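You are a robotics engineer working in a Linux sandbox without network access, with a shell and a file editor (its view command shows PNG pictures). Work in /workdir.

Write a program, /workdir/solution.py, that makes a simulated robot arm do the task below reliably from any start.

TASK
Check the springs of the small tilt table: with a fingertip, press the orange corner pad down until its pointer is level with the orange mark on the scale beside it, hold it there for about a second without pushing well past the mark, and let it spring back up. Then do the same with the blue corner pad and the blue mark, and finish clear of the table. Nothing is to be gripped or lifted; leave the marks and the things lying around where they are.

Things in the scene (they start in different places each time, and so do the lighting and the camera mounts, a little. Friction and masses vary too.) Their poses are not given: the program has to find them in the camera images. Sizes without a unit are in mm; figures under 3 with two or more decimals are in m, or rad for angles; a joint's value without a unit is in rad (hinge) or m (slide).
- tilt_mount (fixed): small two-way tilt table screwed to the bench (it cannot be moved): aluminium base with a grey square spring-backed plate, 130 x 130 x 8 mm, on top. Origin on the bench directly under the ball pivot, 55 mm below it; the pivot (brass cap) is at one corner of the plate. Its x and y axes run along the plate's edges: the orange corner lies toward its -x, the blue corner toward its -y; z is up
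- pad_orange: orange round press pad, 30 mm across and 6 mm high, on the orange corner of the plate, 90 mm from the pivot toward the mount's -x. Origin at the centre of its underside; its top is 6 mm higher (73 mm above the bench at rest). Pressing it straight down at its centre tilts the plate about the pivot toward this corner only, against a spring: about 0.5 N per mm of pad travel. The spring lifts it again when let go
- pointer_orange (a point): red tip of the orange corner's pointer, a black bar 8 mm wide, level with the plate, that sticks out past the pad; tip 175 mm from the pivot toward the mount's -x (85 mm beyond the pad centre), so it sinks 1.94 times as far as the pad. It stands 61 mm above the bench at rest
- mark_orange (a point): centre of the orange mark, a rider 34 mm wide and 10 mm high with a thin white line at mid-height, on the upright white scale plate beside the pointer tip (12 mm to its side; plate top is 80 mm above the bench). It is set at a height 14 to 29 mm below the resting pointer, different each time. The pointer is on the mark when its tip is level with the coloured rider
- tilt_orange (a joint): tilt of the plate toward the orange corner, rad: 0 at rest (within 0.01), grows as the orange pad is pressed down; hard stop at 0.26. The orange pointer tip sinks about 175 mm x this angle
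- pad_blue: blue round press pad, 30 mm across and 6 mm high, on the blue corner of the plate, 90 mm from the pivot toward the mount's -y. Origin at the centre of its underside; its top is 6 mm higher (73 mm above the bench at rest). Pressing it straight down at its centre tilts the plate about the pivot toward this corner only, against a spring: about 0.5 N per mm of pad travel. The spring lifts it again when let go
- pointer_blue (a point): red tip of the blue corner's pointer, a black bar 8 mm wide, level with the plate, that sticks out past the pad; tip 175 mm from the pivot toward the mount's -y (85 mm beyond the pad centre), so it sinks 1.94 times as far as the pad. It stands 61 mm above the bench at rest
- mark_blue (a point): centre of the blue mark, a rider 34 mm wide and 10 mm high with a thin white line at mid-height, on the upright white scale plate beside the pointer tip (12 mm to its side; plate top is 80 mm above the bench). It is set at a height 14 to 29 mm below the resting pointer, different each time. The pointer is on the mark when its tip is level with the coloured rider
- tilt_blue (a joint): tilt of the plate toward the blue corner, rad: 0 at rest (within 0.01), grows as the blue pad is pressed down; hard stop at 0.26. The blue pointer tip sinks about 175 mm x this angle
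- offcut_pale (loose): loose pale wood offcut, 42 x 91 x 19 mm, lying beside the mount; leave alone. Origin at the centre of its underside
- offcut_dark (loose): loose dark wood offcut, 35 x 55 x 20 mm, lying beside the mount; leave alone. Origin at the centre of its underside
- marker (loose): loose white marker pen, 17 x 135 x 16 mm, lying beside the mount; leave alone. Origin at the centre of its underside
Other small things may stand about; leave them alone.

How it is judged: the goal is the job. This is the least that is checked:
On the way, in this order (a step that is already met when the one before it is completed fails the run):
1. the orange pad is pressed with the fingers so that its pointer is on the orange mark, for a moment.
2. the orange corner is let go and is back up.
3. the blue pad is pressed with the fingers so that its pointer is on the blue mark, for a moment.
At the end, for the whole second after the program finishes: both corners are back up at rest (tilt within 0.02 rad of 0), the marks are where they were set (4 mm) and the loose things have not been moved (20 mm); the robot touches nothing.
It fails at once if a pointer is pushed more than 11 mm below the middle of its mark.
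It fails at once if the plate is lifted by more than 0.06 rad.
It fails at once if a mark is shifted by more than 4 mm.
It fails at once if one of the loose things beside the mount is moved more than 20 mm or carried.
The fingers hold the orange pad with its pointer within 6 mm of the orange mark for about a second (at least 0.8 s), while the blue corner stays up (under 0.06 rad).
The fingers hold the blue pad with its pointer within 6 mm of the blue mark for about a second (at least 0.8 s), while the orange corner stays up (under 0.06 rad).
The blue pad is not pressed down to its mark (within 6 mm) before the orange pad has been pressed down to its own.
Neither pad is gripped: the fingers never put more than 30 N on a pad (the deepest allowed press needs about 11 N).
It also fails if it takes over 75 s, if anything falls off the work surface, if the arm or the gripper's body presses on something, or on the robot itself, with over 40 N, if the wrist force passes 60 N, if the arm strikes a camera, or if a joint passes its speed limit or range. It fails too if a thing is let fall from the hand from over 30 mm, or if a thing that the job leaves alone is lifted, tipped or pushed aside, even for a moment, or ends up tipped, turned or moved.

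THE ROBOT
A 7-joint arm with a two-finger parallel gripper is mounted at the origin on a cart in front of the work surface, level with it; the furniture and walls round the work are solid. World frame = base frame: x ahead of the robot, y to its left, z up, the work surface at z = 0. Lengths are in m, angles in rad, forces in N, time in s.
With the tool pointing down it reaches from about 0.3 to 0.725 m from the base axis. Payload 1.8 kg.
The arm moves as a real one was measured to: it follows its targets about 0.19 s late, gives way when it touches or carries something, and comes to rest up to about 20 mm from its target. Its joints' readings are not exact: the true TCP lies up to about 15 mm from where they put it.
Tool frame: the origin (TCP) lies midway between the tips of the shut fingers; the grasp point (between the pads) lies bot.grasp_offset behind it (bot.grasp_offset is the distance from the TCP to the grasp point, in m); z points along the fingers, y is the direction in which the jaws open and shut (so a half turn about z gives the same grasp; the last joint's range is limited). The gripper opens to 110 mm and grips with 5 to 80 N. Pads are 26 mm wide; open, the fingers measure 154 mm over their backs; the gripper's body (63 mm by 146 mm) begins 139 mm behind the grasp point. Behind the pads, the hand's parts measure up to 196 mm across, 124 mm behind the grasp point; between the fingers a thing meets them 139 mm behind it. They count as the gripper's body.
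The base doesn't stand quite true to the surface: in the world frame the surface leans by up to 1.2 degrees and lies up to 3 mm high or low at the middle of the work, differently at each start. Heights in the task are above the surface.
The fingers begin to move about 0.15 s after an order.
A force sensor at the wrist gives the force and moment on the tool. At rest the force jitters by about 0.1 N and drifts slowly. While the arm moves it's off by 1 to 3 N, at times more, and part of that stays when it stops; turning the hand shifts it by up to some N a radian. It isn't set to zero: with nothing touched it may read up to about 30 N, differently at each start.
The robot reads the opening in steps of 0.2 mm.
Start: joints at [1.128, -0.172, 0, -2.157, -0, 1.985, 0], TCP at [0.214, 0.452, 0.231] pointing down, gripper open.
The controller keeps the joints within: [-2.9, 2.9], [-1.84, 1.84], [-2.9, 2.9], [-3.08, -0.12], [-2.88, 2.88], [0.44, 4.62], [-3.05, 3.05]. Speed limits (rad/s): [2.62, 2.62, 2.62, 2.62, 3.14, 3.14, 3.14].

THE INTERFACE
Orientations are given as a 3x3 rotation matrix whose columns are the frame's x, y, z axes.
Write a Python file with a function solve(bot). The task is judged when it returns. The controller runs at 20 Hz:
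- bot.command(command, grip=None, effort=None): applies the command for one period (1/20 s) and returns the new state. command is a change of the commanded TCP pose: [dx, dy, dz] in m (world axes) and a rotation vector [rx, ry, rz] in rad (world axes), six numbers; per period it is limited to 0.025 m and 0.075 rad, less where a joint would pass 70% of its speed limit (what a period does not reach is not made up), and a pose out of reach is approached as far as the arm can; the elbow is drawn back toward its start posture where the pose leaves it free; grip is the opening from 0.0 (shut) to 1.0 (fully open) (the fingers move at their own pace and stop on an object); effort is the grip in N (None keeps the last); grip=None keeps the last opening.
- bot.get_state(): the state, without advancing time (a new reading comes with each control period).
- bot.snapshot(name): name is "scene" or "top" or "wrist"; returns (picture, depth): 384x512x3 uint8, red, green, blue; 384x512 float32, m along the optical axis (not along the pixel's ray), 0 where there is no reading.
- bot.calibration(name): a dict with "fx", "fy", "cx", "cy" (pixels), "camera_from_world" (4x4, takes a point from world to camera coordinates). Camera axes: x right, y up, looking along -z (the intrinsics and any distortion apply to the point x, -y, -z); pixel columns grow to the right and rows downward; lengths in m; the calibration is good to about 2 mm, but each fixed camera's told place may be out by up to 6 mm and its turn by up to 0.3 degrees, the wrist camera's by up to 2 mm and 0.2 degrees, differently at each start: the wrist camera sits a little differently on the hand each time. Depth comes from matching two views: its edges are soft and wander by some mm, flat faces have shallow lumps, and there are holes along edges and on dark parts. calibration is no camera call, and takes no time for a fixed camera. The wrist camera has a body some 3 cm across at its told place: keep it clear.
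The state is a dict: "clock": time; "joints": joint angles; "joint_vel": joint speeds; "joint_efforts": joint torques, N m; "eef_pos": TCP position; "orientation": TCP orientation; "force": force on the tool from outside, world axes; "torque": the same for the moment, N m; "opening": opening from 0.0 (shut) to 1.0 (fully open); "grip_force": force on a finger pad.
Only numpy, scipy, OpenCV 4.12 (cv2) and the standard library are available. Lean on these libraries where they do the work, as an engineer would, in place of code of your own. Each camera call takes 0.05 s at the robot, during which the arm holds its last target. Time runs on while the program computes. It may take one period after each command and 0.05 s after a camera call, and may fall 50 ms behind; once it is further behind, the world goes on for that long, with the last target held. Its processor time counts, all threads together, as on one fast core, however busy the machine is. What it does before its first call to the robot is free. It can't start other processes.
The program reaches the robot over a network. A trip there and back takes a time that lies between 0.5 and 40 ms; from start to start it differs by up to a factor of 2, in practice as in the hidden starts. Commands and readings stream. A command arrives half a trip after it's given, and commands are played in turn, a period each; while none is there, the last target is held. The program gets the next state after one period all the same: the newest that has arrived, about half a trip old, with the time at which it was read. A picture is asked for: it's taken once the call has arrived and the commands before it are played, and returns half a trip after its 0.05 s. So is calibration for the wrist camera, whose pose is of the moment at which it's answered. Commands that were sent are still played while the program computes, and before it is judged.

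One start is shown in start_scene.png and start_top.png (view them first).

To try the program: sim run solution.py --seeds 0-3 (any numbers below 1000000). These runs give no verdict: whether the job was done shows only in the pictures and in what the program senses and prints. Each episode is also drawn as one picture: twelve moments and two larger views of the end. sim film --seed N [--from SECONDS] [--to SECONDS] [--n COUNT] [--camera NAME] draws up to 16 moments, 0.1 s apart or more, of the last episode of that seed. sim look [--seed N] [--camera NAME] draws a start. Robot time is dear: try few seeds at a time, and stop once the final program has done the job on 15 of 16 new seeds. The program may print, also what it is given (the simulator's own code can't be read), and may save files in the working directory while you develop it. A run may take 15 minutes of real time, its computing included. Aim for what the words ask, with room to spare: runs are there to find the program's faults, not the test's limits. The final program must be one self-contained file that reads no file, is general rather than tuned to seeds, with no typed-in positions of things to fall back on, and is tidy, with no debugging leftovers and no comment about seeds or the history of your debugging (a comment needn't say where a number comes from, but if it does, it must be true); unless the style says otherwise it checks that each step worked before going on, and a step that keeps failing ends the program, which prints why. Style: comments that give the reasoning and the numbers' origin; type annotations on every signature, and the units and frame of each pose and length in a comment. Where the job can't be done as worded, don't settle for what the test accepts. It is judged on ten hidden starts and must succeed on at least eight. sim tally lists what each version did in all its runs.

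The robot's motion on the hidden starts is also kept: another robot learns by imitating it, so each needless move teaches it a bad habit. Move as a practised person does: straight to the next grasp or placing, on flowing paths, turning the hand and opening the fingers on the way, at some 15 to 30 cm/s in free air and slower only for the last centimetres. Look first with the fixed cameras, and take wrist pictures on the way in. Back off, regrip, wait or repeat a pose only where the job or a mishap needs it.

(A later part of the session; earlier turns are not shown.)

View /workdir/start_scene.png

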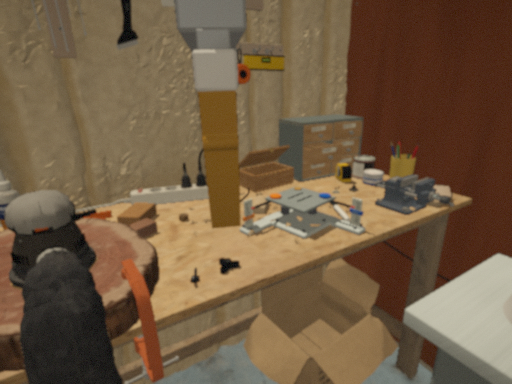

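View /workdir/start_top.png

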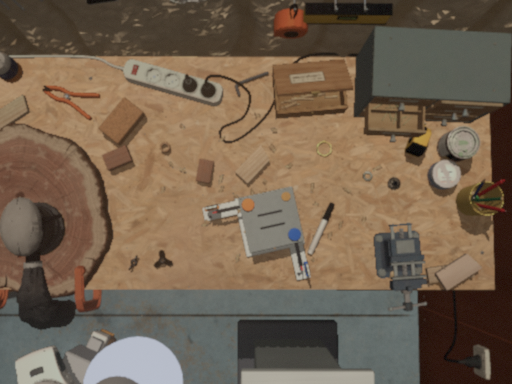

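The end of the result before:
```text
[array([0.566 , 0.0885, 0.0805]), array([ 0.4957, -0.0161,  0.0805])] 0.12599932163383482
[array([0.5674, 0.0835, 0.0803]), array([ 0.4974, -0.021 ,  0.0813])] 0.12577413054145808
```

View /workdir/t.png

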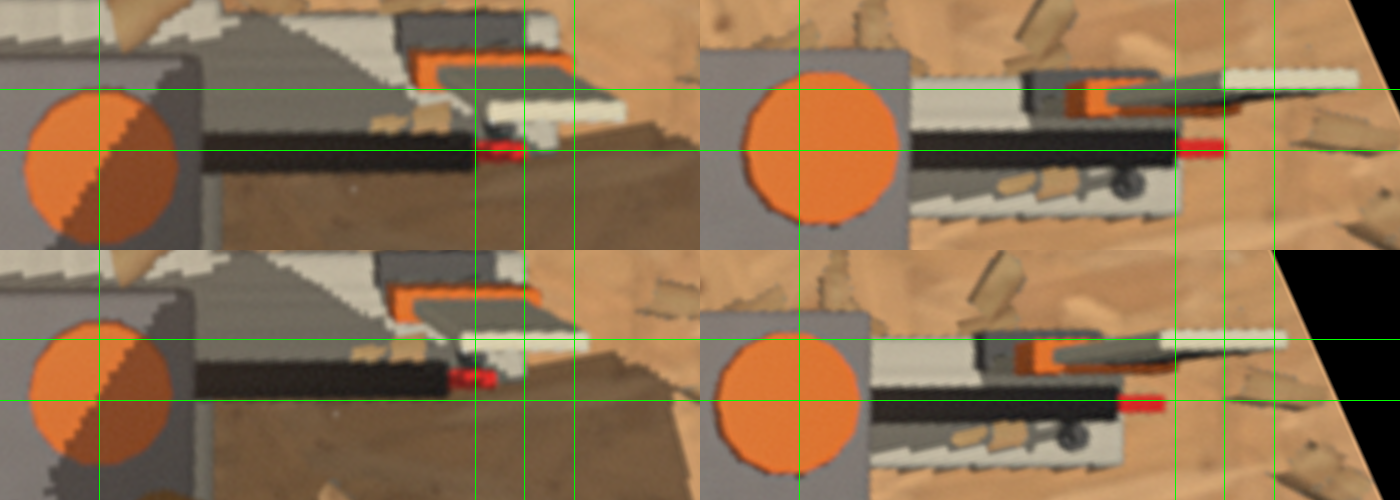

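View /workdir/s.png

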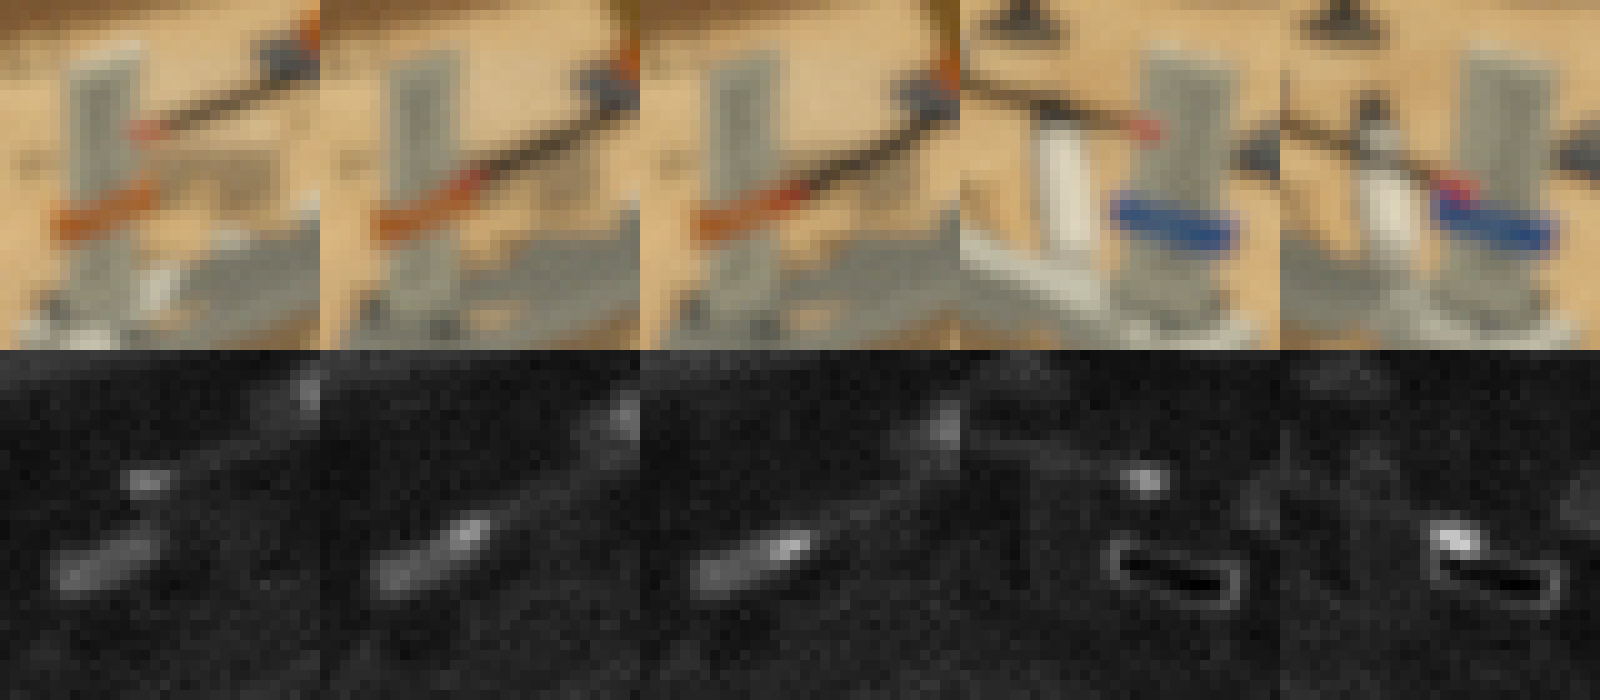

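```bash
cd /workdir; cat > solution.py <<'E'
"""Spring check of the tilt table: press each corner pad until its pointer is on its mark.

Each camera does what it is best placed for:
  top    finds the table on the bench;
  wrist  aims the fingertip, as it shares the arm's joint-reading error, which so cancels;
  scene  sees both scales from the side, and reads the marks and the pointers' tilt.

Lengths are in m, angles in rad, forces in N and times in s, unless a comment says otherwise.
"World" is the robot's base frame. "Mount" is the table's frame: origin on the bench under the
pivot, z up, orange corner toward -x, blue corner toward -y.
"""
from __future__ import annotations

from dataclasses import dataclass, replace
from typing import Any, Iterator

import cv2
import numpy as np
from scipy.ndimage import gaussian_filter1d, maximum_filter
from scipy.optimize import least_squares
from scipy.spatial.transform import Rotation

Array = np.ndarray
UP = np.array([0.0, 0.0, 1.0])  # world and mount alike: the bench leans by 1.2 degrees at most

# The table, from the task sheet (m; heights above the bench, reaches out from the pivot).
PIVOT_HEIGHT = 0.055
PAD_REACH = 0.090
PAD_RADIUS = 0.015
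PAD_TOP = 0.073
PAD_MIDDLE = 0.070  # half-way up the pad: the centre of its outline in a slanting view
TIP_REACH = 0.175
TIP_HEIGHT = 0.061
SPRING = 500.0  # N per m of pad travel
# The table, as measured in wrist pictures (m).
CAP_RADIUS = 0.011
CAP_MIDDLE = 0.068
BAR_REACH = np.arange(0.120, 0.163, 0.002)  # the black bar, clear of the plate and the red tip
RED_REACH = np.arange(0.167, 0.174, 0.002)  # the red tip, which spans 165 to 175 mm
RIDER_REACH = np.arange(0.172, 0.185, 0.002)  # the part of the rider with white scale behind it
RIDER_FACE = 0.009  # from the pointer's axis to the rider's visible face

# The arm.
PERIOD = 0.05
EXPOSURE = 0.05  # a picture is taken this long before the reading that comes back with it
LAG = 0.21  # the arm's stated 0.19 s, plus a command's trip
YIELD = 0.62  # on a pad the TCP makes this share of a commanded move (measured)

# The motion.
CRUISE = 0.28  # m/s, the fastest in free air
CREEP = 0.03  # m/s, the commanded speed onto a pad
STANDOFF = 0.012  # m above the pad, where the approach has slowed to the creep
LOOK_HEIGHT = 0.075  # m above the pad, about where the wrist picture is taken

# The press. Pointer errors are m at the tip; the job allows 6 mm either side of the mark.
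ON_MARK = 0.0015
STILL_ON_MARK = 0.0035
HOLD_TIME = 1.0
AT_REST = 0.02  # rad, the job's limit for a corner that is back up
STAYS_UP = 0.05  # rad, just inside the job's 0.06 for the corner that is not pressed
TRIES = 3


class StepFailed(Exception):
    """A step did not work; the message says why."""


@dataclass(frozen=True)
class Corner:
    """One sprung corner of the plate."""

    name: str
    out: Array  # unit vector, mount frame: from the pivot along the pointer
    side: Array  # unit vector, mount frame: from the pointer to its scale
    warmth: float  # +1 where pad and rider are redder than grey, -1 where bluer
    aim: float  # m from the pivot: where the TCP comes down
    lever: float  # m from the pivot: where the fingertip then bears

    def pad(self) -> Array:
        """Middle of the pad at rest (m, mount frame)."""
        return PAD_REACH * self.out + PAD_MIDDLE * UP

    def pointer(self, reach: Array, tilt: Array) -> Array:
        """Points on the pointer's axis (m, mount frame), indexed [tilt, reach, xyz]."""
        sin, cos = np.sin(tilt)[:, None, None], np.cos(tilt)[:, None, None]
        along, above = reach[None, :, None], TIP_HEIGHT - PIVOT_HEIGHT
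        return ((along * cos + above * sin) * self.out
                + (PIVOT_HEIGHT + above * cos - along * sin) * UP)


# The shut fingers end in an edge some 22 mm long, and the hand keeps one heading for both pads.
# The edge lies across the orange pointer and so bears at the pad's centre. It lies along the blue
# pointer and bears with its inner end, so it is aimed further out to keep that end well on the pad.
ORANGE = Corner("orange", np.array([-1.0, 0, 0]), np.array([0, 1.0, 0]), 1.0, 0.090, 0.088)
BLUE = Corner("blue", np.array([0, -1.0, 0]), np.array([1.0, 0, 0]), -1.0, 0.096, 0.085)
CORNERS = (ORANGE, BLUE)


@dataclass(frozen=True)
class Mount:
    """Pose of the table."""

    origin: Array  # m, world
    yaw: float  # rad about world z

    def rotation(self) -> Array:
        """The mount's axes as columns, world frame."""
        return Rotation.from_rotvec(self.yaw * UP).as_matrix()

    def to_world(self, points: Array) -> Array:
        """Take points (m) from the mount frame to the world frame."""
        return points @ self.rotation().T + self.origin


# ---------------------------------------------------------------------------------------------
# Pictures


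class View:
    """A picture and the pose of the camera that took it."""

    def __init__(self, picture: Array, depth: Array, calibration: dict[str, Any]) -> None:
        self.picture = picture.astype(np.float32)
        self.depth = depth  # m along the optical axis
        self.camera_from_world = calibration["camera_from_world"]  # 4x4, m
        self.focal = np.array([calibration["fx"], -calibration["fy"]])  # px; rows grow downward
        self.centre = np.array([calibration["cx"], calibration["cy"]])  # px

    def in_camera(self, points: Array) -> Array:
        """Take points (m) from the world frame to the camera frame."""
        return points @ self.camera_from_world[:3, :3].T + self.camera_from_world[:3, 3]

    def project(self, points: Array) -> Array:
        """Pixels (column, row) of points (m, world)."""
        local = self.in_camera(points)
        return self.centre + self.focal * local[..., :2] / -local[..., 2:]

    def colour(self, pixels: Array) -> Array:
        """Red, green and blue at an array of fractional pixels of any shape."""
        rows = pixels.reshape(-1, pixels.shape[-2], 2).astype(np.float32)
        found = cv2.remap(self.picture, rows, None, cv2.INTER_CUBIC)
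        return np.maximum(found, 1.0).reshape(*pixels.shape[:-1], 3)


def warmth(colour: Array) -> Array:
    """Red less blue as a share of brightness, which shadows hardly change.

    About 0 on the grey plate, 0.25 on brass and wood, 0.4 on orange and -0.4 on blue.
    """
    return (colour[..., 0] - colour[..., 2]) / (colour[..., 0] + colour[..., 1] + colour[..., 2])


def level_grid(centre: Array, half_width: float, pitch: float) -> Array:
    """A level square grid of points about a centre (all in m, world), indexed [x, y, xyz]."""
    steps = np.arange(-half_width, half_width + pitch / 2, pitch)
    x, y = np.meshgrid(steps, steps, indexing="ij")
    return centre + np.stack([x, y, np.zeros_like(x)], axis=-1)


def disc_contrast(image: Array, radius: float) -> Array:
    """At each cell, the mean over a disc (radius in cells) less that over a thin ring round it."""
    size = int(1.35 * radius) + 1
    distance = np.hypot(*np.mgrid[-size:size + 1, -size:size + 1]) / radius
    disc, ring = distance < 0.95, (distance > 1.05) & (distance < 1.35)
    return cv2.filter2D(image, -1, (disc / disc.sum() - ring / ring.sum()).astype(np.float32))


def locate_from_top(view: View) -> Mount:
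    """Find the table as a blue disc, an orange disc and a brass cap, raised and rightly spaced."""
    # The grid lies at pad height and covers the arm's reach in front of the cart (m, world).
    pitch = 0.003
    grid = level_grid(np.array([0.5, 0.0, PAD_MIDDLE]), 0.42, pitch)
    pixels = view.project(grid)
    depth = cv2.remap(cv2.medianBlur(view.depth, 5), pixels.astype(np.float32), None,
                      cv2.INTER_NEAREST)
    raised = np.abs(depth + view.in_camera(grid)[..., 2]) < 0.035  # half the height of the pads
    contrast = disc_contrast(warmth(view.colour(pixels)), PAD_RADIUS / pitch)

    def discs(score: Array) -> list[tuple[Array, float]]:
        """Centres (m, world) and scores of the raised discs that stand out."""
        found = []
        for i, j in np.argwhere((score == maximum_filter(score, 9)) & (score > 0.05) & raised):
            near = np.s_[max(i - 2, 0):i + 3, max(j - 2, 0):j + 3]
            weight = np.maximum(score[near] - 0.7 * score[i, j], 0.0)
            centre = np.average(grid[near].reshape(-1, 3), axis=0, weights=weight.ravel())
            found.append((centre, float(score[i, j])))
        return found

    warm, candidates = discs(contrast), []
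    for blue, blue_score in discs(-contrast):
        for orange, orange_score in warm:
            span = blue - orange  # along (1, -1) in the mount frame
            if abs(np.linalg.norm(span) - np.sqrt(2) * PAD_REACH) > 0.008:
                continue
            turned = Mount(np.zeros(3), np.arctan2(span[1], span[0]) + np.pi / 4)
            origin = (blue + orange - turned.to_world(ORANGE.pad() + BLUE.pad())) / 2
            if any(np.linalg.norm((cap - origin)[:2]) < CAP_RADIUS for cap, _ in warm):
                candidates.append((blue_score + orange_score, replace(turned, origin=origin)))
    if not candidates:
        raise StepFailed("the top camera does not show the tilt table")
    return max(candidates, key=lambda candidate: candidate[0])[1]


def find_disc(view: View, guess: Array, radius: float, sign: float) -> Array | None:
    """Pixel of the centre of a disc near guess (m, world), or None unless all of it shows."""
    pitch = 0.001
    grid = level_grid(guess, 0.050, pitch)  # arm and top camera together err by up to 30 mm
    image = sign * warmth(view.colour(view.project(grid)))
    contrast = disc_contrast(image, radius / pitch)
    i, j = np.unravel_index(np.argmax(contrast), contrast.shape)
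    inside = np.median(image[max(i - 4, 0):i + 5, max(j - 4, 0):j + 5])
    mask = (image > inside - contrast[i, j] / 2).astype(np.uint8)
    _, labels = cv2.connectedComponents(cv2.morphologyEx(mask, cv2.MORPH_OPEN, np.ones((5, 5))))
    if contrast[i, j] < 0.08 or labels[i, j] == 0:
        return None
    blob = labels == labels[i, j]
    outline = cv2.minEnclosingCircle(np.argwhere(blob).astype(np.float32))[1]  # cells
    # A disc that the fingers cut, or whose colour runs into theirs, has the wrong size or shape.
    if abs(outline * pitch / radius - 1) > 0.2 or blob.sum() < 0.86 * np.pi * outline ** 2:
        return None
    return view.project(grid[blob].mean(axis=0))


def locate_from_wrist(view: View, guess: Mount) -> Mount:
    """Fit the table's pose to the pads and the cap; their spacing gives the range."""
    landmarks = [(corner.pad(), PAD_RADIUS, corner.warmth) for corner in CORNERS]
    landmarks.append((CAP_MIDDLE * UP, CAP_RADIUS, 1.0))
    points, pixels = [], []  # m in the mount frame; px
    for point, radius, sign in landmarks:
        pixel = find_disc(view, guess.to_world(point), radius, sign)
        if pixel is not None:
            points.append(point)
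            pixels.append(pixel)
    if len(points) < 2:
        raise StepFailed("the wrist camera shows too little of the plate")

    def misfit(pose: Array) -> Array:
        """Errors (px) for a pose: origin (m, world) and yaw."""
        return (view.project(Mount(pose[:3], pose[3]).to_world(np.array(points))) - pixels).ravel()

    fit = least_squares(misfit, np.append(guess.origin, guess.yaw), method="lm")
    mount = Mount(fit.x[:3], fit.x[3])
    if (np.abs(fit.fun).max() > 3 or abs(mount.yaw - guess.yaw) > 0.08
            or np.linalg.norm(mount.origin - guess.origin) > 0.04):
        raise StepFailed("the wrist camera and the top camera disagree about the table")
    return mount


class Gauge:
    """One corner's pointer and mark as the scene camera sees them.

    A pixel is some 2.5 mm here, so readings are averaged along the bar and the rider. All are
    made relative to the resting pointer, which takes out the camera's error and the bench's lean.
    """

    def __init__(self, view: View, mount: Mount, corner: Corner) -> None:
        """Set up from a picture of the table at rest and its pose from the top camera."""
        self.mount, self.corner = mount, corner
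        self.shift = self._find_blue_pad(view)  # px, from where the model projects to where it is
        self.shift = self.shift + self._find_resting_pointer(view)
        self.mark = self._find_mark(view)  # rad, the tilt that puts the tip level with the mark

    def _pixels(self, view: View, points: Array) -> Array:
        """Where points (m, mount frame) are seen."""
        return view.project(self.mount.to_world(points)) + self.shift

    def _find_blue_pad(self, view: View) -> Array:
        """Rough shift (px) from the blue pad, the one landmark that stands out from the wood."""
        expected = view.project(self.mount.to_world(BLUE.pad()))
        offsets = np.mgrid[-16:17, -11:12].T.astype(float)  # px: the pad plus both cameras' errors
        blueness = -warmth(view.colour(expected + offsets))
        if blueness.max() < 0.12:
            raise StepFailed("the scene camera does not show the blue pad")
        _, labels = cv2.connectedComponents((blueness > blueness.max() / 2).astype(np.uint8))
        return offsets[labels == labels.flat[np.argmax(blueness)]].mean(axis=0)

    @staticmethod
    def _darkness(view: View, bar: Array) -> Array:
        """How much darker each line of pixels is than both its sides (log ratio)."""
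        across = np.array([0.0, 2.0])  # px, just outside the blurred bar
        above, on, below = (np.log(view.colour(bar + k * across).sum(axis=-1)) for k in (-1, 0, 1))
        # The limit keeps a short dark thing behind the bar from outweighing the rest of it.
        ridge = np.minimum((above + below) / 2, np.minimum(above, below) + 0.25) - on
        return np.clip(ridge, -0.1, 0.9).mean(axis=-1)

    @staticmethod
    def _redness(view: View, tip: Array) -> Array:
        """How red each line of pixels is, by a measure that is low for wood, orange and blue."""
        red, green, blue = np.moveaxis(view.colour(tip), -1, 0)
        return ((red - green - np.maximum(green - blue, 0)) / (red + green + blue)).mean(axis=-1)

    def _find_resting_pointer(self, view: View) -> Array:
        """Fine shift (px): the bar fixes it across the pointer, the red tip along it."""
        bar = self._pixels(view, self.corner.pointer(BAR_REACH, np.zeros(1))[0])
        tip = self._pixels(view, self.corner.pointer(RED_REACH, np.zeros(1))[0])
        across = np.arange(-4.0, 4.01, 0.1)[:, None] * np.array([0.0, 1.0])
        darkness = gaussian_filter1d(self._darkness(view, bar + across[:, None]), 3)
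        shift = across[np.argmax(darkness)]
        heading = (bar[-1] - bar[0]) / np.linalg.norm(bar[-1] - bar[0])
        along = shift + np.arange(-3.5, 3.51, 0.1)[:, None] * heading
        redness = gaussian_filter1d(self._redness(view, tip + along[:, None]), 4)
        if darkness.max() < 0.12 or np.ptp(redness) < 0.03:
            raise StepFailed(f"the scene camera does not show the {self.corner.name} pointer")
        return along[np.argmax(redness)]

    def _find_mark(self, view: View) -> float:
        """Tilt (rad) for the middle of the band of colour across the white scale."""
        drops = np.arange(0.002, 0.042, 0.0002)  # m below the resting tip; marks lie 14 to 29 mm
        points = (RIDER_REACH[None, :, None] * self.corner.out + RIDER_FACE * self.corner.side
                  + (TIP_HEIGHT - drops)[:, None, None] * UP)
        profile = self.corner.warmth * warmth(view.colour(self._pixels(view, points)).mean(axis=1))
        peak = int(np.argmax(np.where(np.abs(drops - 0.0215) < 0.011, profile, -np.inf)))
        floor = np.percentile(profile, 25)
        outside = np.flatnonzero(profile < (profile[peak] + floor) / 2)
        before, after = outside[outside < peak], outside[outside > peak]
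        if profile[peak] - floor < 0.08 or len(before) == 0 or len(after) == 0:
            raise StepFailed(f"the scene camera does not show the {self.corner.name} mark")
        drop = (drops[before[-1]] + drops[after[0]]) / 2
        if not 0.011 < drop < 0.032:
            raise StepFailed(f"the {self.corner.name} mark reads outside its range")
        return float(np.arcsin(drop / TIP_REACH))

    def tilt(self, view: View) -> float:
        """The corner's tilt (rad) in a picture."""
        tilts = np.arange(-0.06, 0.26, 0.001)  # from lifted to the hard stop
        bar = self._pixels(view, self.corner.pointer(BAR_REACH, tilts))
        darkness = gaussian_filter1d(self._darkness(view, bar), 5)
        if darkness.max() < 0.12:
            raise StepFailed(f"the {self.corner.name} pointer is lost from view")
        return float(tilts[np.argmax(darkness)])


# ---------------------------------------------------------------------------------------------
# The arm


class Arm:
    """The robot, with a record of its commanded pose and of where the TCP has been."""

    def __init__(self, bot: Any) -> None:
        self.bot = bot
        wrist = bot.calibration("wrist")
        self.state = bot.get_state()
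        self.target = self.state["eef_pos"].copy()  # m, world: commanded TCP position
        self.heading = Rotation.from_matrix(self.state["orientation"])  # commanded, world
        self.trim = np.zeros(3)  # m, world: added to targets to offset joint friction
        self.sent = [(self.clock, self.target)]  # (time, m in world): targets without the trim
        self.calibrations = {"top": bot.calibration("top"), "scene": bot.calibration("scene"),
                             "wrist": wrist}
        # Worked out once at rest, so that pictures on the move need no second call (4x4, m).
        self.camera_from_tool = wrist["camera_from_world"] @ self._pose(self.position, self.heading)

    @property
    def clock(self) -> float:
        """Time of the newest reading."""
        return self.state["clock"]

    @property
    def position(self) -> Array:
        """TCP position by the joints' readings (m, world)."""
        return self.state["eef_pos"]

    @staticmethod
    def _pose(position: Array, orientation: Rotation) -> Array:
        """The 4x4 world-from-tool transform (m)."""
        pose = np.eye(4)
        pose[:3, :3], pose[:3, 3] = orientation.as_matrix(), position
        return pose

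    def step(self, target: Array, heading: Rotation | None = None) -> None:
        """Command a TCP position (m, world) and orientation for a period, with the fingers shut."""
        heading = self.heading if heading is None else heading
        turn = (heading * self.heading.inv()).as_rotvec()
        self.state = self.bot.command([*(target + self.trim - self.target), *turn], grip=0.0)
        self.target, self.heading = target + self.trim, heading
        self.sent.append((self.clock, target))

    def aimed_at(self, ago: float = 0.0) -> Array:
        """The target (m, world, without the trim) of some time ago."""
        times, targets = zip(*self.sent[-20:])
        return np.array([np.interp(self.clock - ago, times, axis) for axis in np.array(targets).T])

    def trim_sideways(self) -> None:
        """Take up the 5 mm or so by which friction leaves the TCP short of its path."""
        due = self.aimed_at(LAG)
        if np.linalg.norm((self.aimed_at() - due)[:2]) < 0.08 * LAG:  # faster, the lag blurs it
            self.trim[:2] += 2.5 * PERIOD * (due - self.position)[:2]  # 2.5/s is stable at this lag
            self.trim = np.clip(self.trim, -0.02, 0.02)

    def look(self, camera: str) -> tuple[View, Array]:
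        """Take a picture; also give the TCP position (m, world) at the moment it was taken."""
        before = self.bot.get_state()
        picture, depth = self.bot.snapshot(camera)
        self.state = after = self.bot.get_state()
        self.sent.append((self.clock, self.sent[-1][1]))
        share = 1 - EXPOSURE / max(after["clock"] - before["clock"], EXPOSURE)
        position = before["eef_pos"] + share * (after["eef_pos"] - before["eef_pos"])
        calibration = dict(self.calibrations[camera])
        if camera == "wrist":
            ends = Rotation.from_matrix([before["orientation"], after["orientation"]])
            pose = self._pose(position, ends.mean([1 - share, share]))
            calibration["camera_from_world"] = self.camera_from_tool @ np.linalg.inv(pose)
        return View(picture, depth, calibration), position


def smoothstep(share: float) -> float:
    """Rise from 0 to 1 with no jump in speed at either end."""
    share = min(max(share, 0.0), 1.0)
    return share * share * (3 - 2 * share)


def curve(controls: list[Array], end_speed: float) -> Iterator[tuple[Array, float]]:
    """One point a period along a cubic Bezier (m, world), each with the length (m) still to go.

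    The speed rises from rest to CRUISE at most, and falls to end_speed (m/s).
    """
    s = np.linspace(0, 1, 200)[:, None]
    weights = ((1 - s) ** 3, 3 * s * (1 - s) ** 2, 3 * s ** 2 * (1 - s), s ** 3)
    points = sum(weight * control for weight, control in zip(weights, controls))
    lengths = np.append(0, np.cumsum(np.linalg.norm(np.diff(points, axis=0), axis=1)))
    done = speed = 0.0
    while done < lengths[-1]:
        # Speeding up at 0.6 m/s2 lets a pressed pad follow the fingertip; braking at 0.25 m/s2
        # leaves time to take in the wrist picture's correction.
        braking = np.sqrt(end_speed ** 2 + 2 * 0.25 * (lengths[-1] - done))
        speed = min(speed + 0.6 * PERIOD, CRUISE, braking)
        done = min(done + speed * PERIOD, lengths[-1])
        yield np.array([np.interp(done, lengths, axis) for axis in points.T]), lengths[-1] - done


# ---------------------------------------------------------------------------------------------
# The job


class SpringCheck:
    """The two presses, and what has been learnt about the table on the way."""

    def __init__(self, bot: Any) -> None:
        self.arm = Arm(bot)
        self.seen_from_top = self.find_table()  # anchors the scene camera's readings
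        self.mount = self.seen_from_top  # where the arm's own readings put the table
        self.gauges: dict[str, Gauge] = {}
        # Tool down, its x along the mount's y: the wrist camera then looks down from beyond the
        # plate. Of the two ways round, the one nearer the start heading saves a half turn.
        down = Rotation.from_euler("x", np.pi)
        self.heading = min(
            (Rotation.from_rotvec((self.mount.yaw + turn) * UP) * down
             for turn in (np.pi / 2, -np.pi / 2)),
            key=lambda heading: (heading * self.arm.heading.inv()).magnitude())

    def find_table(self) -> Mount:
        """The table's pose from the top camera, with a fresh picture if one is not enough."""
        for _ in range(TRIES - 1):
            try:
                return locate_from_top(self.arm.look("top")[0])
            except StepFailed as failure:
                print(f"looking again: {failure}")
        return locate_from_top(self.arm.look("top")[0])

    def press_point(self, corner: Corner) -> Array:
        """Where the TCP meets the resting pad (m, world)."""
        return self.mount.to_world(corner.aim * corner.out + PAD_TOP * UP)

    def survey(self) -> None:
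        """With the hand off the plate: read the marks once, later check both corners are up."""
        view, _ = self.arm.look("scene")
        if not self.gauges:
            self.gauges = {c.name: Gauge(view, self.seen_from_top, c) for c in CORNERS}
        for name, gauge in self.gauges.items():
            if abs(gauge.tilt(view)) > AT_REST:
                raise StepFailed(f"the {name} corner is not back up")

    def approach(self, corner: Corner) -> None:
        """Sweep in one curve to just above the pad, turning the hand and looking on the way."""
        arm = self.arm
        start, start_heading = arm.aimed_at(), arm.heading
        turn = (self.heading * start_heading.inv()).as_rotvec()
        goal = self.press_point(corner) + STANDOFF * UP  # m, world, as is all of the curve
        over = goal + 0.085 * UP  # makes the end vertical, and clears the 80 mm scales
        # From above the curve sets off level toward the pad; from a pad, straight up.
        first = start + 0.4 * (over - start) * [1, 1, 0]
        if start[2] < over[2]:
            first = np.append(start[:2], over[2])
        path = list(curve([start, first, over, goal], CREEP))
        surveyed, aimed_at, correction = False, None, np.zeros(3)
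        for count, (point, to_go) in enumerate(path):
            if aimed_at is not None:
                point = point + correction * smoothstep(1.5 * (count - aimed_at) / (len(path) - aimed_at))
            turned = smoothstep(1.4 * (count + 1) / len(path))  # done before the wrist picture
            arm.trim_sideways()
            arm.step(point, Rotation.from_rotvec(turned * turn) * start_heading)
            # The scene picture comes late enough that the fingers hide neither scale.
            if not surveyed and to_go < 0.105:
                self.survey()
                surveyed = True
            elif aimed_at is None and to_go < 0.06:
                self.mount = locate_from_wrist(arm.look("wrist")[0], self.mount)
                correction = self.press_point(corner) + STANDOFF * UP - goal
                aimed_at = count

    def press(self, corner: Corner) -> None:
        """Press until the pointer is seen on its mark, and hold it there."""
        arm, gauge = self.arm, self.gauges[corner.name]
        other = next(g for g in self.gauges.values() if g is not gauge)
        pad_z = self.press_point(corner)[2]  # m, world, as are the other heights here
        travel = corner.lever * gauge.mark  # m of fingertip travel from touch to mark
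        goal_z = pad_z - travel + 0.001  # a first guess on the safe side; pictures correct it
        free_force, deadline = arm.state["force"][2], arm.clock + 8.0
        on_mark_since, since_picture = None, 0
        while on_mark_since is None or arm.clock - on_mark_since < HOLD_TIME:
            target = arm.aimed_at()
            if on_mark_since is None:
                # Count on what is commanded but not yet made, or the lag would carry it past.
                coming = YIELD * (target[2] - arm.aimed_at(LAG)[2])
                change = 0.3 * (goal_z - arm.position[2] - coming) / YIELD
                target[2] += np.clip(change, -CREEP * PERIOD, CREEP * PERIOD)
            if arm.position[2] > pad_z:  # on the pad, its friction would wind the trim up
                arm.trim_sideways()
            arm.step(target)
            since_picture += 1

            # Backstops for a wrong reading; the force sensor may be out by 3 N.
            load = arm.state["force"][2] - free_force
            if load > SPRING * travel + 3.5:
                raise StepFailed(f"the {corner.name} pad pushes back too hard ({load:.1f} N)")
            if arm.position[2] < pad_z - travel - 0.008:
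                raise StepFailed(f"the {corner.name} pointer does not follow the fingertip")
            if arm.clock > deadline:
                raise StepFailed(f"the {corner.name} pointer does not settle on its mark")

            # Pictures interrupt the commands, so they start only for the last millimetres.
            near = arm.position[2] < goal_z + 0.004 or load > 0.7 * SPRING * travel
            if since_picture < 3 or not near:
                continue
            since_picture = 0
            view, position = arm.look("scene")
            short = gauge.mark - gauge.tilt(view)  # rad still to go
            goal_z = position[2] - corner.lever * short
            if other.tilt(view) > STAYS_UP:
                raise StepFailed(f"pressing {corner.name} takes {other.corner.name} down too")
            if abs(short) * TIP_REACH > STILL_ON_MARK:
                on_mark_since = None
            elif abs(short) * TIP_REACH < ON_MARK and on_mark_since is None:
                on_mark_since = arm.clock
        print(f"{corner.name}: mark {1000 * TIP_REACH * np.sin(gauge.mark):.1f} mm down, held "
              f"{1000 * TIP_REACH * -short:+.1f} mm from it with {load:.1f} N")

    def lift_clear(self) -> None:
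        """Go straight up to 90 mm above the pads, and let the arm catch up."""
        start = self.arm.aimed_at()
        rise = max(self.mount.origin[2] + PAD_TOP + 0.09 - start[2], 0.0) * UP
        for point, _ in curve([start + rise * k / 3 for k in range(4)], 0.0):
            self.arm.step(point)
        for _ in range(round(LAG / PERIOD)):
            self.arm.step(start + rise)

    def run(self) -> None:
        """Orange, then blue; leaving one pad is the start of the sweep to the next."""
        for corner in CORNERS:
            for attempt in range(1, TRIES + 1):
                try:
                    self.approach(corner)
                    self.press(corner)
                    break
                except StepFailed as failure:
                    self.lift_clear()
                    if attempt == TRIES:
                        raise
                    print(f"trying again: {failure}")
        self.lift_clear()
        self.survey()


def solve(bot: Any) -> None:
    """Check both springs, or stop clear of the table and say why not."""
    cv2.setNumThreads(1)  # the patches are small, and all threads' time counts
    try:
        SpringCheck(bot).run()
    except StepFailed as failure:
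        print(f"stopped: {failure}")
    else:
        print("both springs checked; both corners are back up")
E
cat > off.py <<'E'
import numpy as np,pickle,glob,cv2,time
from solution import *
np.set_printoptions(precision=4,suppress=True,linewidth=150)
for f in sorted(glob.glob('d/cap*')):
    o=pickle.load(open(f,'rb'));t=time.time()
    m=locate_from_top(View(*o['top']));print(m,time.time()-t)
    v=View(*o['scene'])
    for c in CORNERS:
        try:
            t=time.time();g=Gauge(v,m,c);print('  ',c.name,g._find_blue_pad(v),g.shift,g.mark*175,g.tilt(v),time.time()-t)
        except StepFailed as e:print('  ',e)
I=[]
for f in sorted(glob.glob('d/ex_*')):
    L,i=pickle.load(open(f,'rb'));I+=i
V=lambda r:View(cv2.imdecode(r[3],1),None if r[4] is None else (r[4]/1e4).astype('f4'),r[5])
m=locate_from_top(V(I[0]));print(m)
G=[Gauge(V(I[2]),m,c) for c in CORNERS];print([(g.mark*175,g.shift) for g in G])
for r in I[1:]:
    if r[0]=='scene':print(r[1],'z %.1f'%(r[6]['eef_pos'][2]*1e3),'F %.1f'%r[6]['force'][2],np.array([g.tilt(V(r))*175 for g in G]))
    elif 'hover' in r[1]:
        t=time.time();w=locate_from_wrist(V(r),m);print(w,time.time()-t,[find_disc(V(r),m.to_world(p),ra,s) for p,ra,s in((ORANGE.pad(),.015,1),(BLUE.pad(),.015,-1),(CAP_MIDDLE*UP,.011,1))],V(r).project(w.to_world(np.array([ORANGE.pad(),BLUE.pad(),CAP_MIDDLE*UP]))))
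E
python3 off.py
```

```text
Mount(origin=array([0.5878, 0.0349, 0.    ]), yaw=np.float64(-1.4899302607010951)) 0.019972562789916992
   orange [3.0952 0.7143] [ 2.5203 -0.214 ] 21.957568314586563 5.551115123125783e-17 0.0032491683959960938
   blue [3.0952 0.7143] [2.9044 0.3543] 28.42482254327505 0.0010000000000000564 0.0022017955780029297
Mount(origin=array([0.562 , 0.0461, 0.    ]), yaw=np.float64(-1.6793027054157705)) 0.01527857780456543
   orange [0.8571 4.2857] [0.8571 2.7857] 23.06673501396748 -0.0009999999999999454 0.002462148666381836
   blue [0.8571 4.2857] [-0.1158  3.8725] 17.529298703272975 5.551115123125783e-17 0.0022046566009521484
Mount(origin=array([0.5563, 0.0373, 0.    ]), yaw=np.float64(-1.481594017301605)) 0.014289379119873047
   orange [-2.875   1.9583] [-2.7779  1.0343] 16.424100506210912 0.0010000000000000564 0.002477407455444336
   blue [-2.875   1.9583] [-2.9692  2.8248] 22.865000333141275 5.551115123125783e-17 0.0021560192108154297
Mount(origin=array([ 0.5704,  0.0087, -0.    ]), yaw=np.float64(-1.3456227736732682)) 0.014173507690429688
   orange [0.0435 0.087 ] [ 1.3556 -0.3012] 23.57120724313545 5.551115123125783e-17 0.002460002899169922
   blue [0.0435 0.087 ] [-0.3421 -0.3194] 26.40002101904875 0.0010000000000000564 0.0021784305572509766
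Mount(origin=array([0.553 , 0.1184, 0.    ]), yaw=np.float64(-1.569374664130934)) 0.01415562629699707
   the scene camera does not show the orange pointer
   blue [-0.9677 -2.6452] [-0.9677 -3.3452] 20.043795315652496 5.551115123125783e-17 0.0022368431091308594
Mount(origin=array([0.5508, 0.0994, 0.    ]), yaw=np.float64(-1.4704726280785834)) 0.015067338943481445
   the scene camera does not show the orange pointer
   blue [-2.  0.] [-1.9056  0.4329] 18.434071835410037 -0.0009999999999999454 0.0022296905517578125
Mount(origin=array([ 0.5704,  0.0087, -0.    ]), yaw=np.float64(-1.3456227736732682))
[(23.57120724313545, array([ 0.7933, -0.092 ])), (26.19774117208438, array([-0.2457, -0.1928]))]
Mount(origin=array([ 0.5823, -0.    ,  0.0076]), yaw=np.float64(-1.3773391244061925)) 0.010091543197631836 [array([273.0695, 177.6431]), array([395.0436, 261.4507]), array([386.0315, 157.9767])] [[273.1475 177.5732]
 [395.1169 261.5492]
 [385.8858 157.9547]]
ohover z 120.8 F -2.4 [ 0.    -0.175]
ohover z 120.8 F -2.4 [ 0.    -0.175]
opress z 92.6 F -2.4 [-0.175 -0.175]
opress z 92.5 F -2.3 [ 0.    -0.175]
opress z 92.4 F -2.3 [ 0.    -0.175]
opress z 92.3 F -2.1 [ 0.    -0.175]
opress z 91.3 F -2.4 [ 0.    -0.175]
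opress z 90.7 F -2.2 [ 0.    -0.175]
opress z 89.9 F -2.4 [ 0.    -0.175]
opress z 88.3 F -2.3 [ 0.    -0.175]
opress z 87.8 F -2.4 [-0.175 -0.175]
opress z 87.1 F -2.4 [ 0.    -0.175]
opress z 85.5 F -2.1 [ 0.    -0.175]
opress z 85.0 F -2.4 [ 0.    -0.175]
opress z 84.2 F -2.4 [ 0.    -0.175]
opress z 82.7 F -2.5 [ 0.    -0.175]
opress z 82.1 F -2.2 [ 0.    -0.175]
opress z 81.4 F -2.1 [ 0.    -0.175]
opress z 79.9 F -2.1 [ 0.    -0.175]
opress z 79.3 F -2.2 [ 0.    -0.175]
opress z 78.7 F -1.7 [ 0.875 -0.35 ]
opress z 77.9 F -1.8 [ 2.45  -0.525]
opress z 77.6 F -1.4 [ 2.975 -0.525]
opress z 77.0 F -1.1 [ 3.85 -0.7 ]
opress z 76.2 F -1.0 [ 5.6   -0.875]
opress z 75.9 F -0.8 [ 5.95  -0.875]
opress z 75.3 F -0.6 [ 6.65 -1.05]
opress z 74.4 F -0.1 [ 8.75  -1.225]
opress z 74.2 F -0.0 [ 8.925 -1.225]
opress z 73.6 F 0.3 [ 9.975 -1.225]
opress z 72.7 F 0.6 [11.9 -1.4]
opress z 72.4 F 0.7 [12.075 -1.575]
opress z 71.9 F 1.1 [12.775 -1.575]
opress z 71.0 F 1.1 [14.7  -1.75]
opress z 70.7 F 1.4 [15.4  -1.75]
opress z 70.2 F 1.6 [15.575 -1.925]
opress z 69.2 F 2.0 [17.15  -1.925]
ohold z 68.0 F 2.3 [19.075 -2.1  ]
Mount(origin=array([ 0.5846, -0.0039,  0.0076]), yaw=np.float64(-1.3759696498663199)) 0.00960087776184082 [array([141.4589,  97.9484]), array([284.15  , 186.9972]), array([259.5564,  70.4611])] [[141.3759  97.9318]
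 [284.1768 186.9057]
 [259.6134  70.5617]]
bhover z 119.8 F -2.6 [ 0.    -0.175]
bhover z 119.8 F -2.4 [ 0.    -0.175]
bpress z 94.8 F -2.4 [ 0.    -0.175]
bpress z 94.8 F -2.3 [ 0.    -0.175]
bpress z 94.8 F -2.2 [ 0.    -0.175]
bpress z 94.9 F -2.4 [ 0.    -0.175]
bpress z 94.3 F -2.2 [ 0.    -0.175]
bpress z 93.8 F -2.4 [ 0.    -0.175]
bpress z 92.9 F -2.5 [ 0.    -0.175]
bpress z 91.3 F -2.5 [ 0.    -0.175]
bpress z 90.8 F -2.3 [ 0.    -0.175]
bpress z 90.1 F -2.3 [ 0.    -0.175]
bpress z 88.6 F -2.4 [ 0.    -0.175]
bpress z 88.1 F -2.4 [ 0.    -0.175]
bpress z 87.4 F -2.2 [ 0.    -0.175]
bpress z 85.9 F -2.5 [ 0.    -0.175]
bpress z 85.3 F -2.5 [ 0.    -0.175]
bpress z 84.6 F -2.1 [ 0.    -0.175]
bpress z 83.1 F -2.3 [ 0.    -0.175]
bpress z 82.5 F -2.4 [ 0.    -0.175]
bpress z 81.7 F -2.2 [ 0.    -0.175]
bpress z 80.1 F -2.1 [ 0.    -0.175]
bpress z 79.6 F -2.1 [0. 0.]
bpress z 79.0 F -1.7 [0.  0.7]
bpress z 78.2 F -1.5 [0.   1.75]
bpress z 77.9 F -1.3 [0.  2.1]
bpress z 77.3 F -1.1 [0.    2.625]
bpress z 76.5 F -0.4 [0.    4.375]
bpress z 76.2 F -0.4 [0.    4.725]
bpress z 75.6 F -0.2 [0.   5.25]
bpress z 74.7 F 0.3 [-0.175  6.65 ]
bpress z 74.4 F 0.5 [-0.175  7.   ]
bpress z 73.8 F 1.0 [-0.175  7.875]
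bpress z 73.0 F 1.3 [-0.175 10.5  ]
bpress z 72.6 F 1.5 [-0.35 10.85]
bpress z 72.0 F 1.6 [-0.35  12.075]
bhold z 70.7 F 2.3 [-0.175 15.4  ]
```

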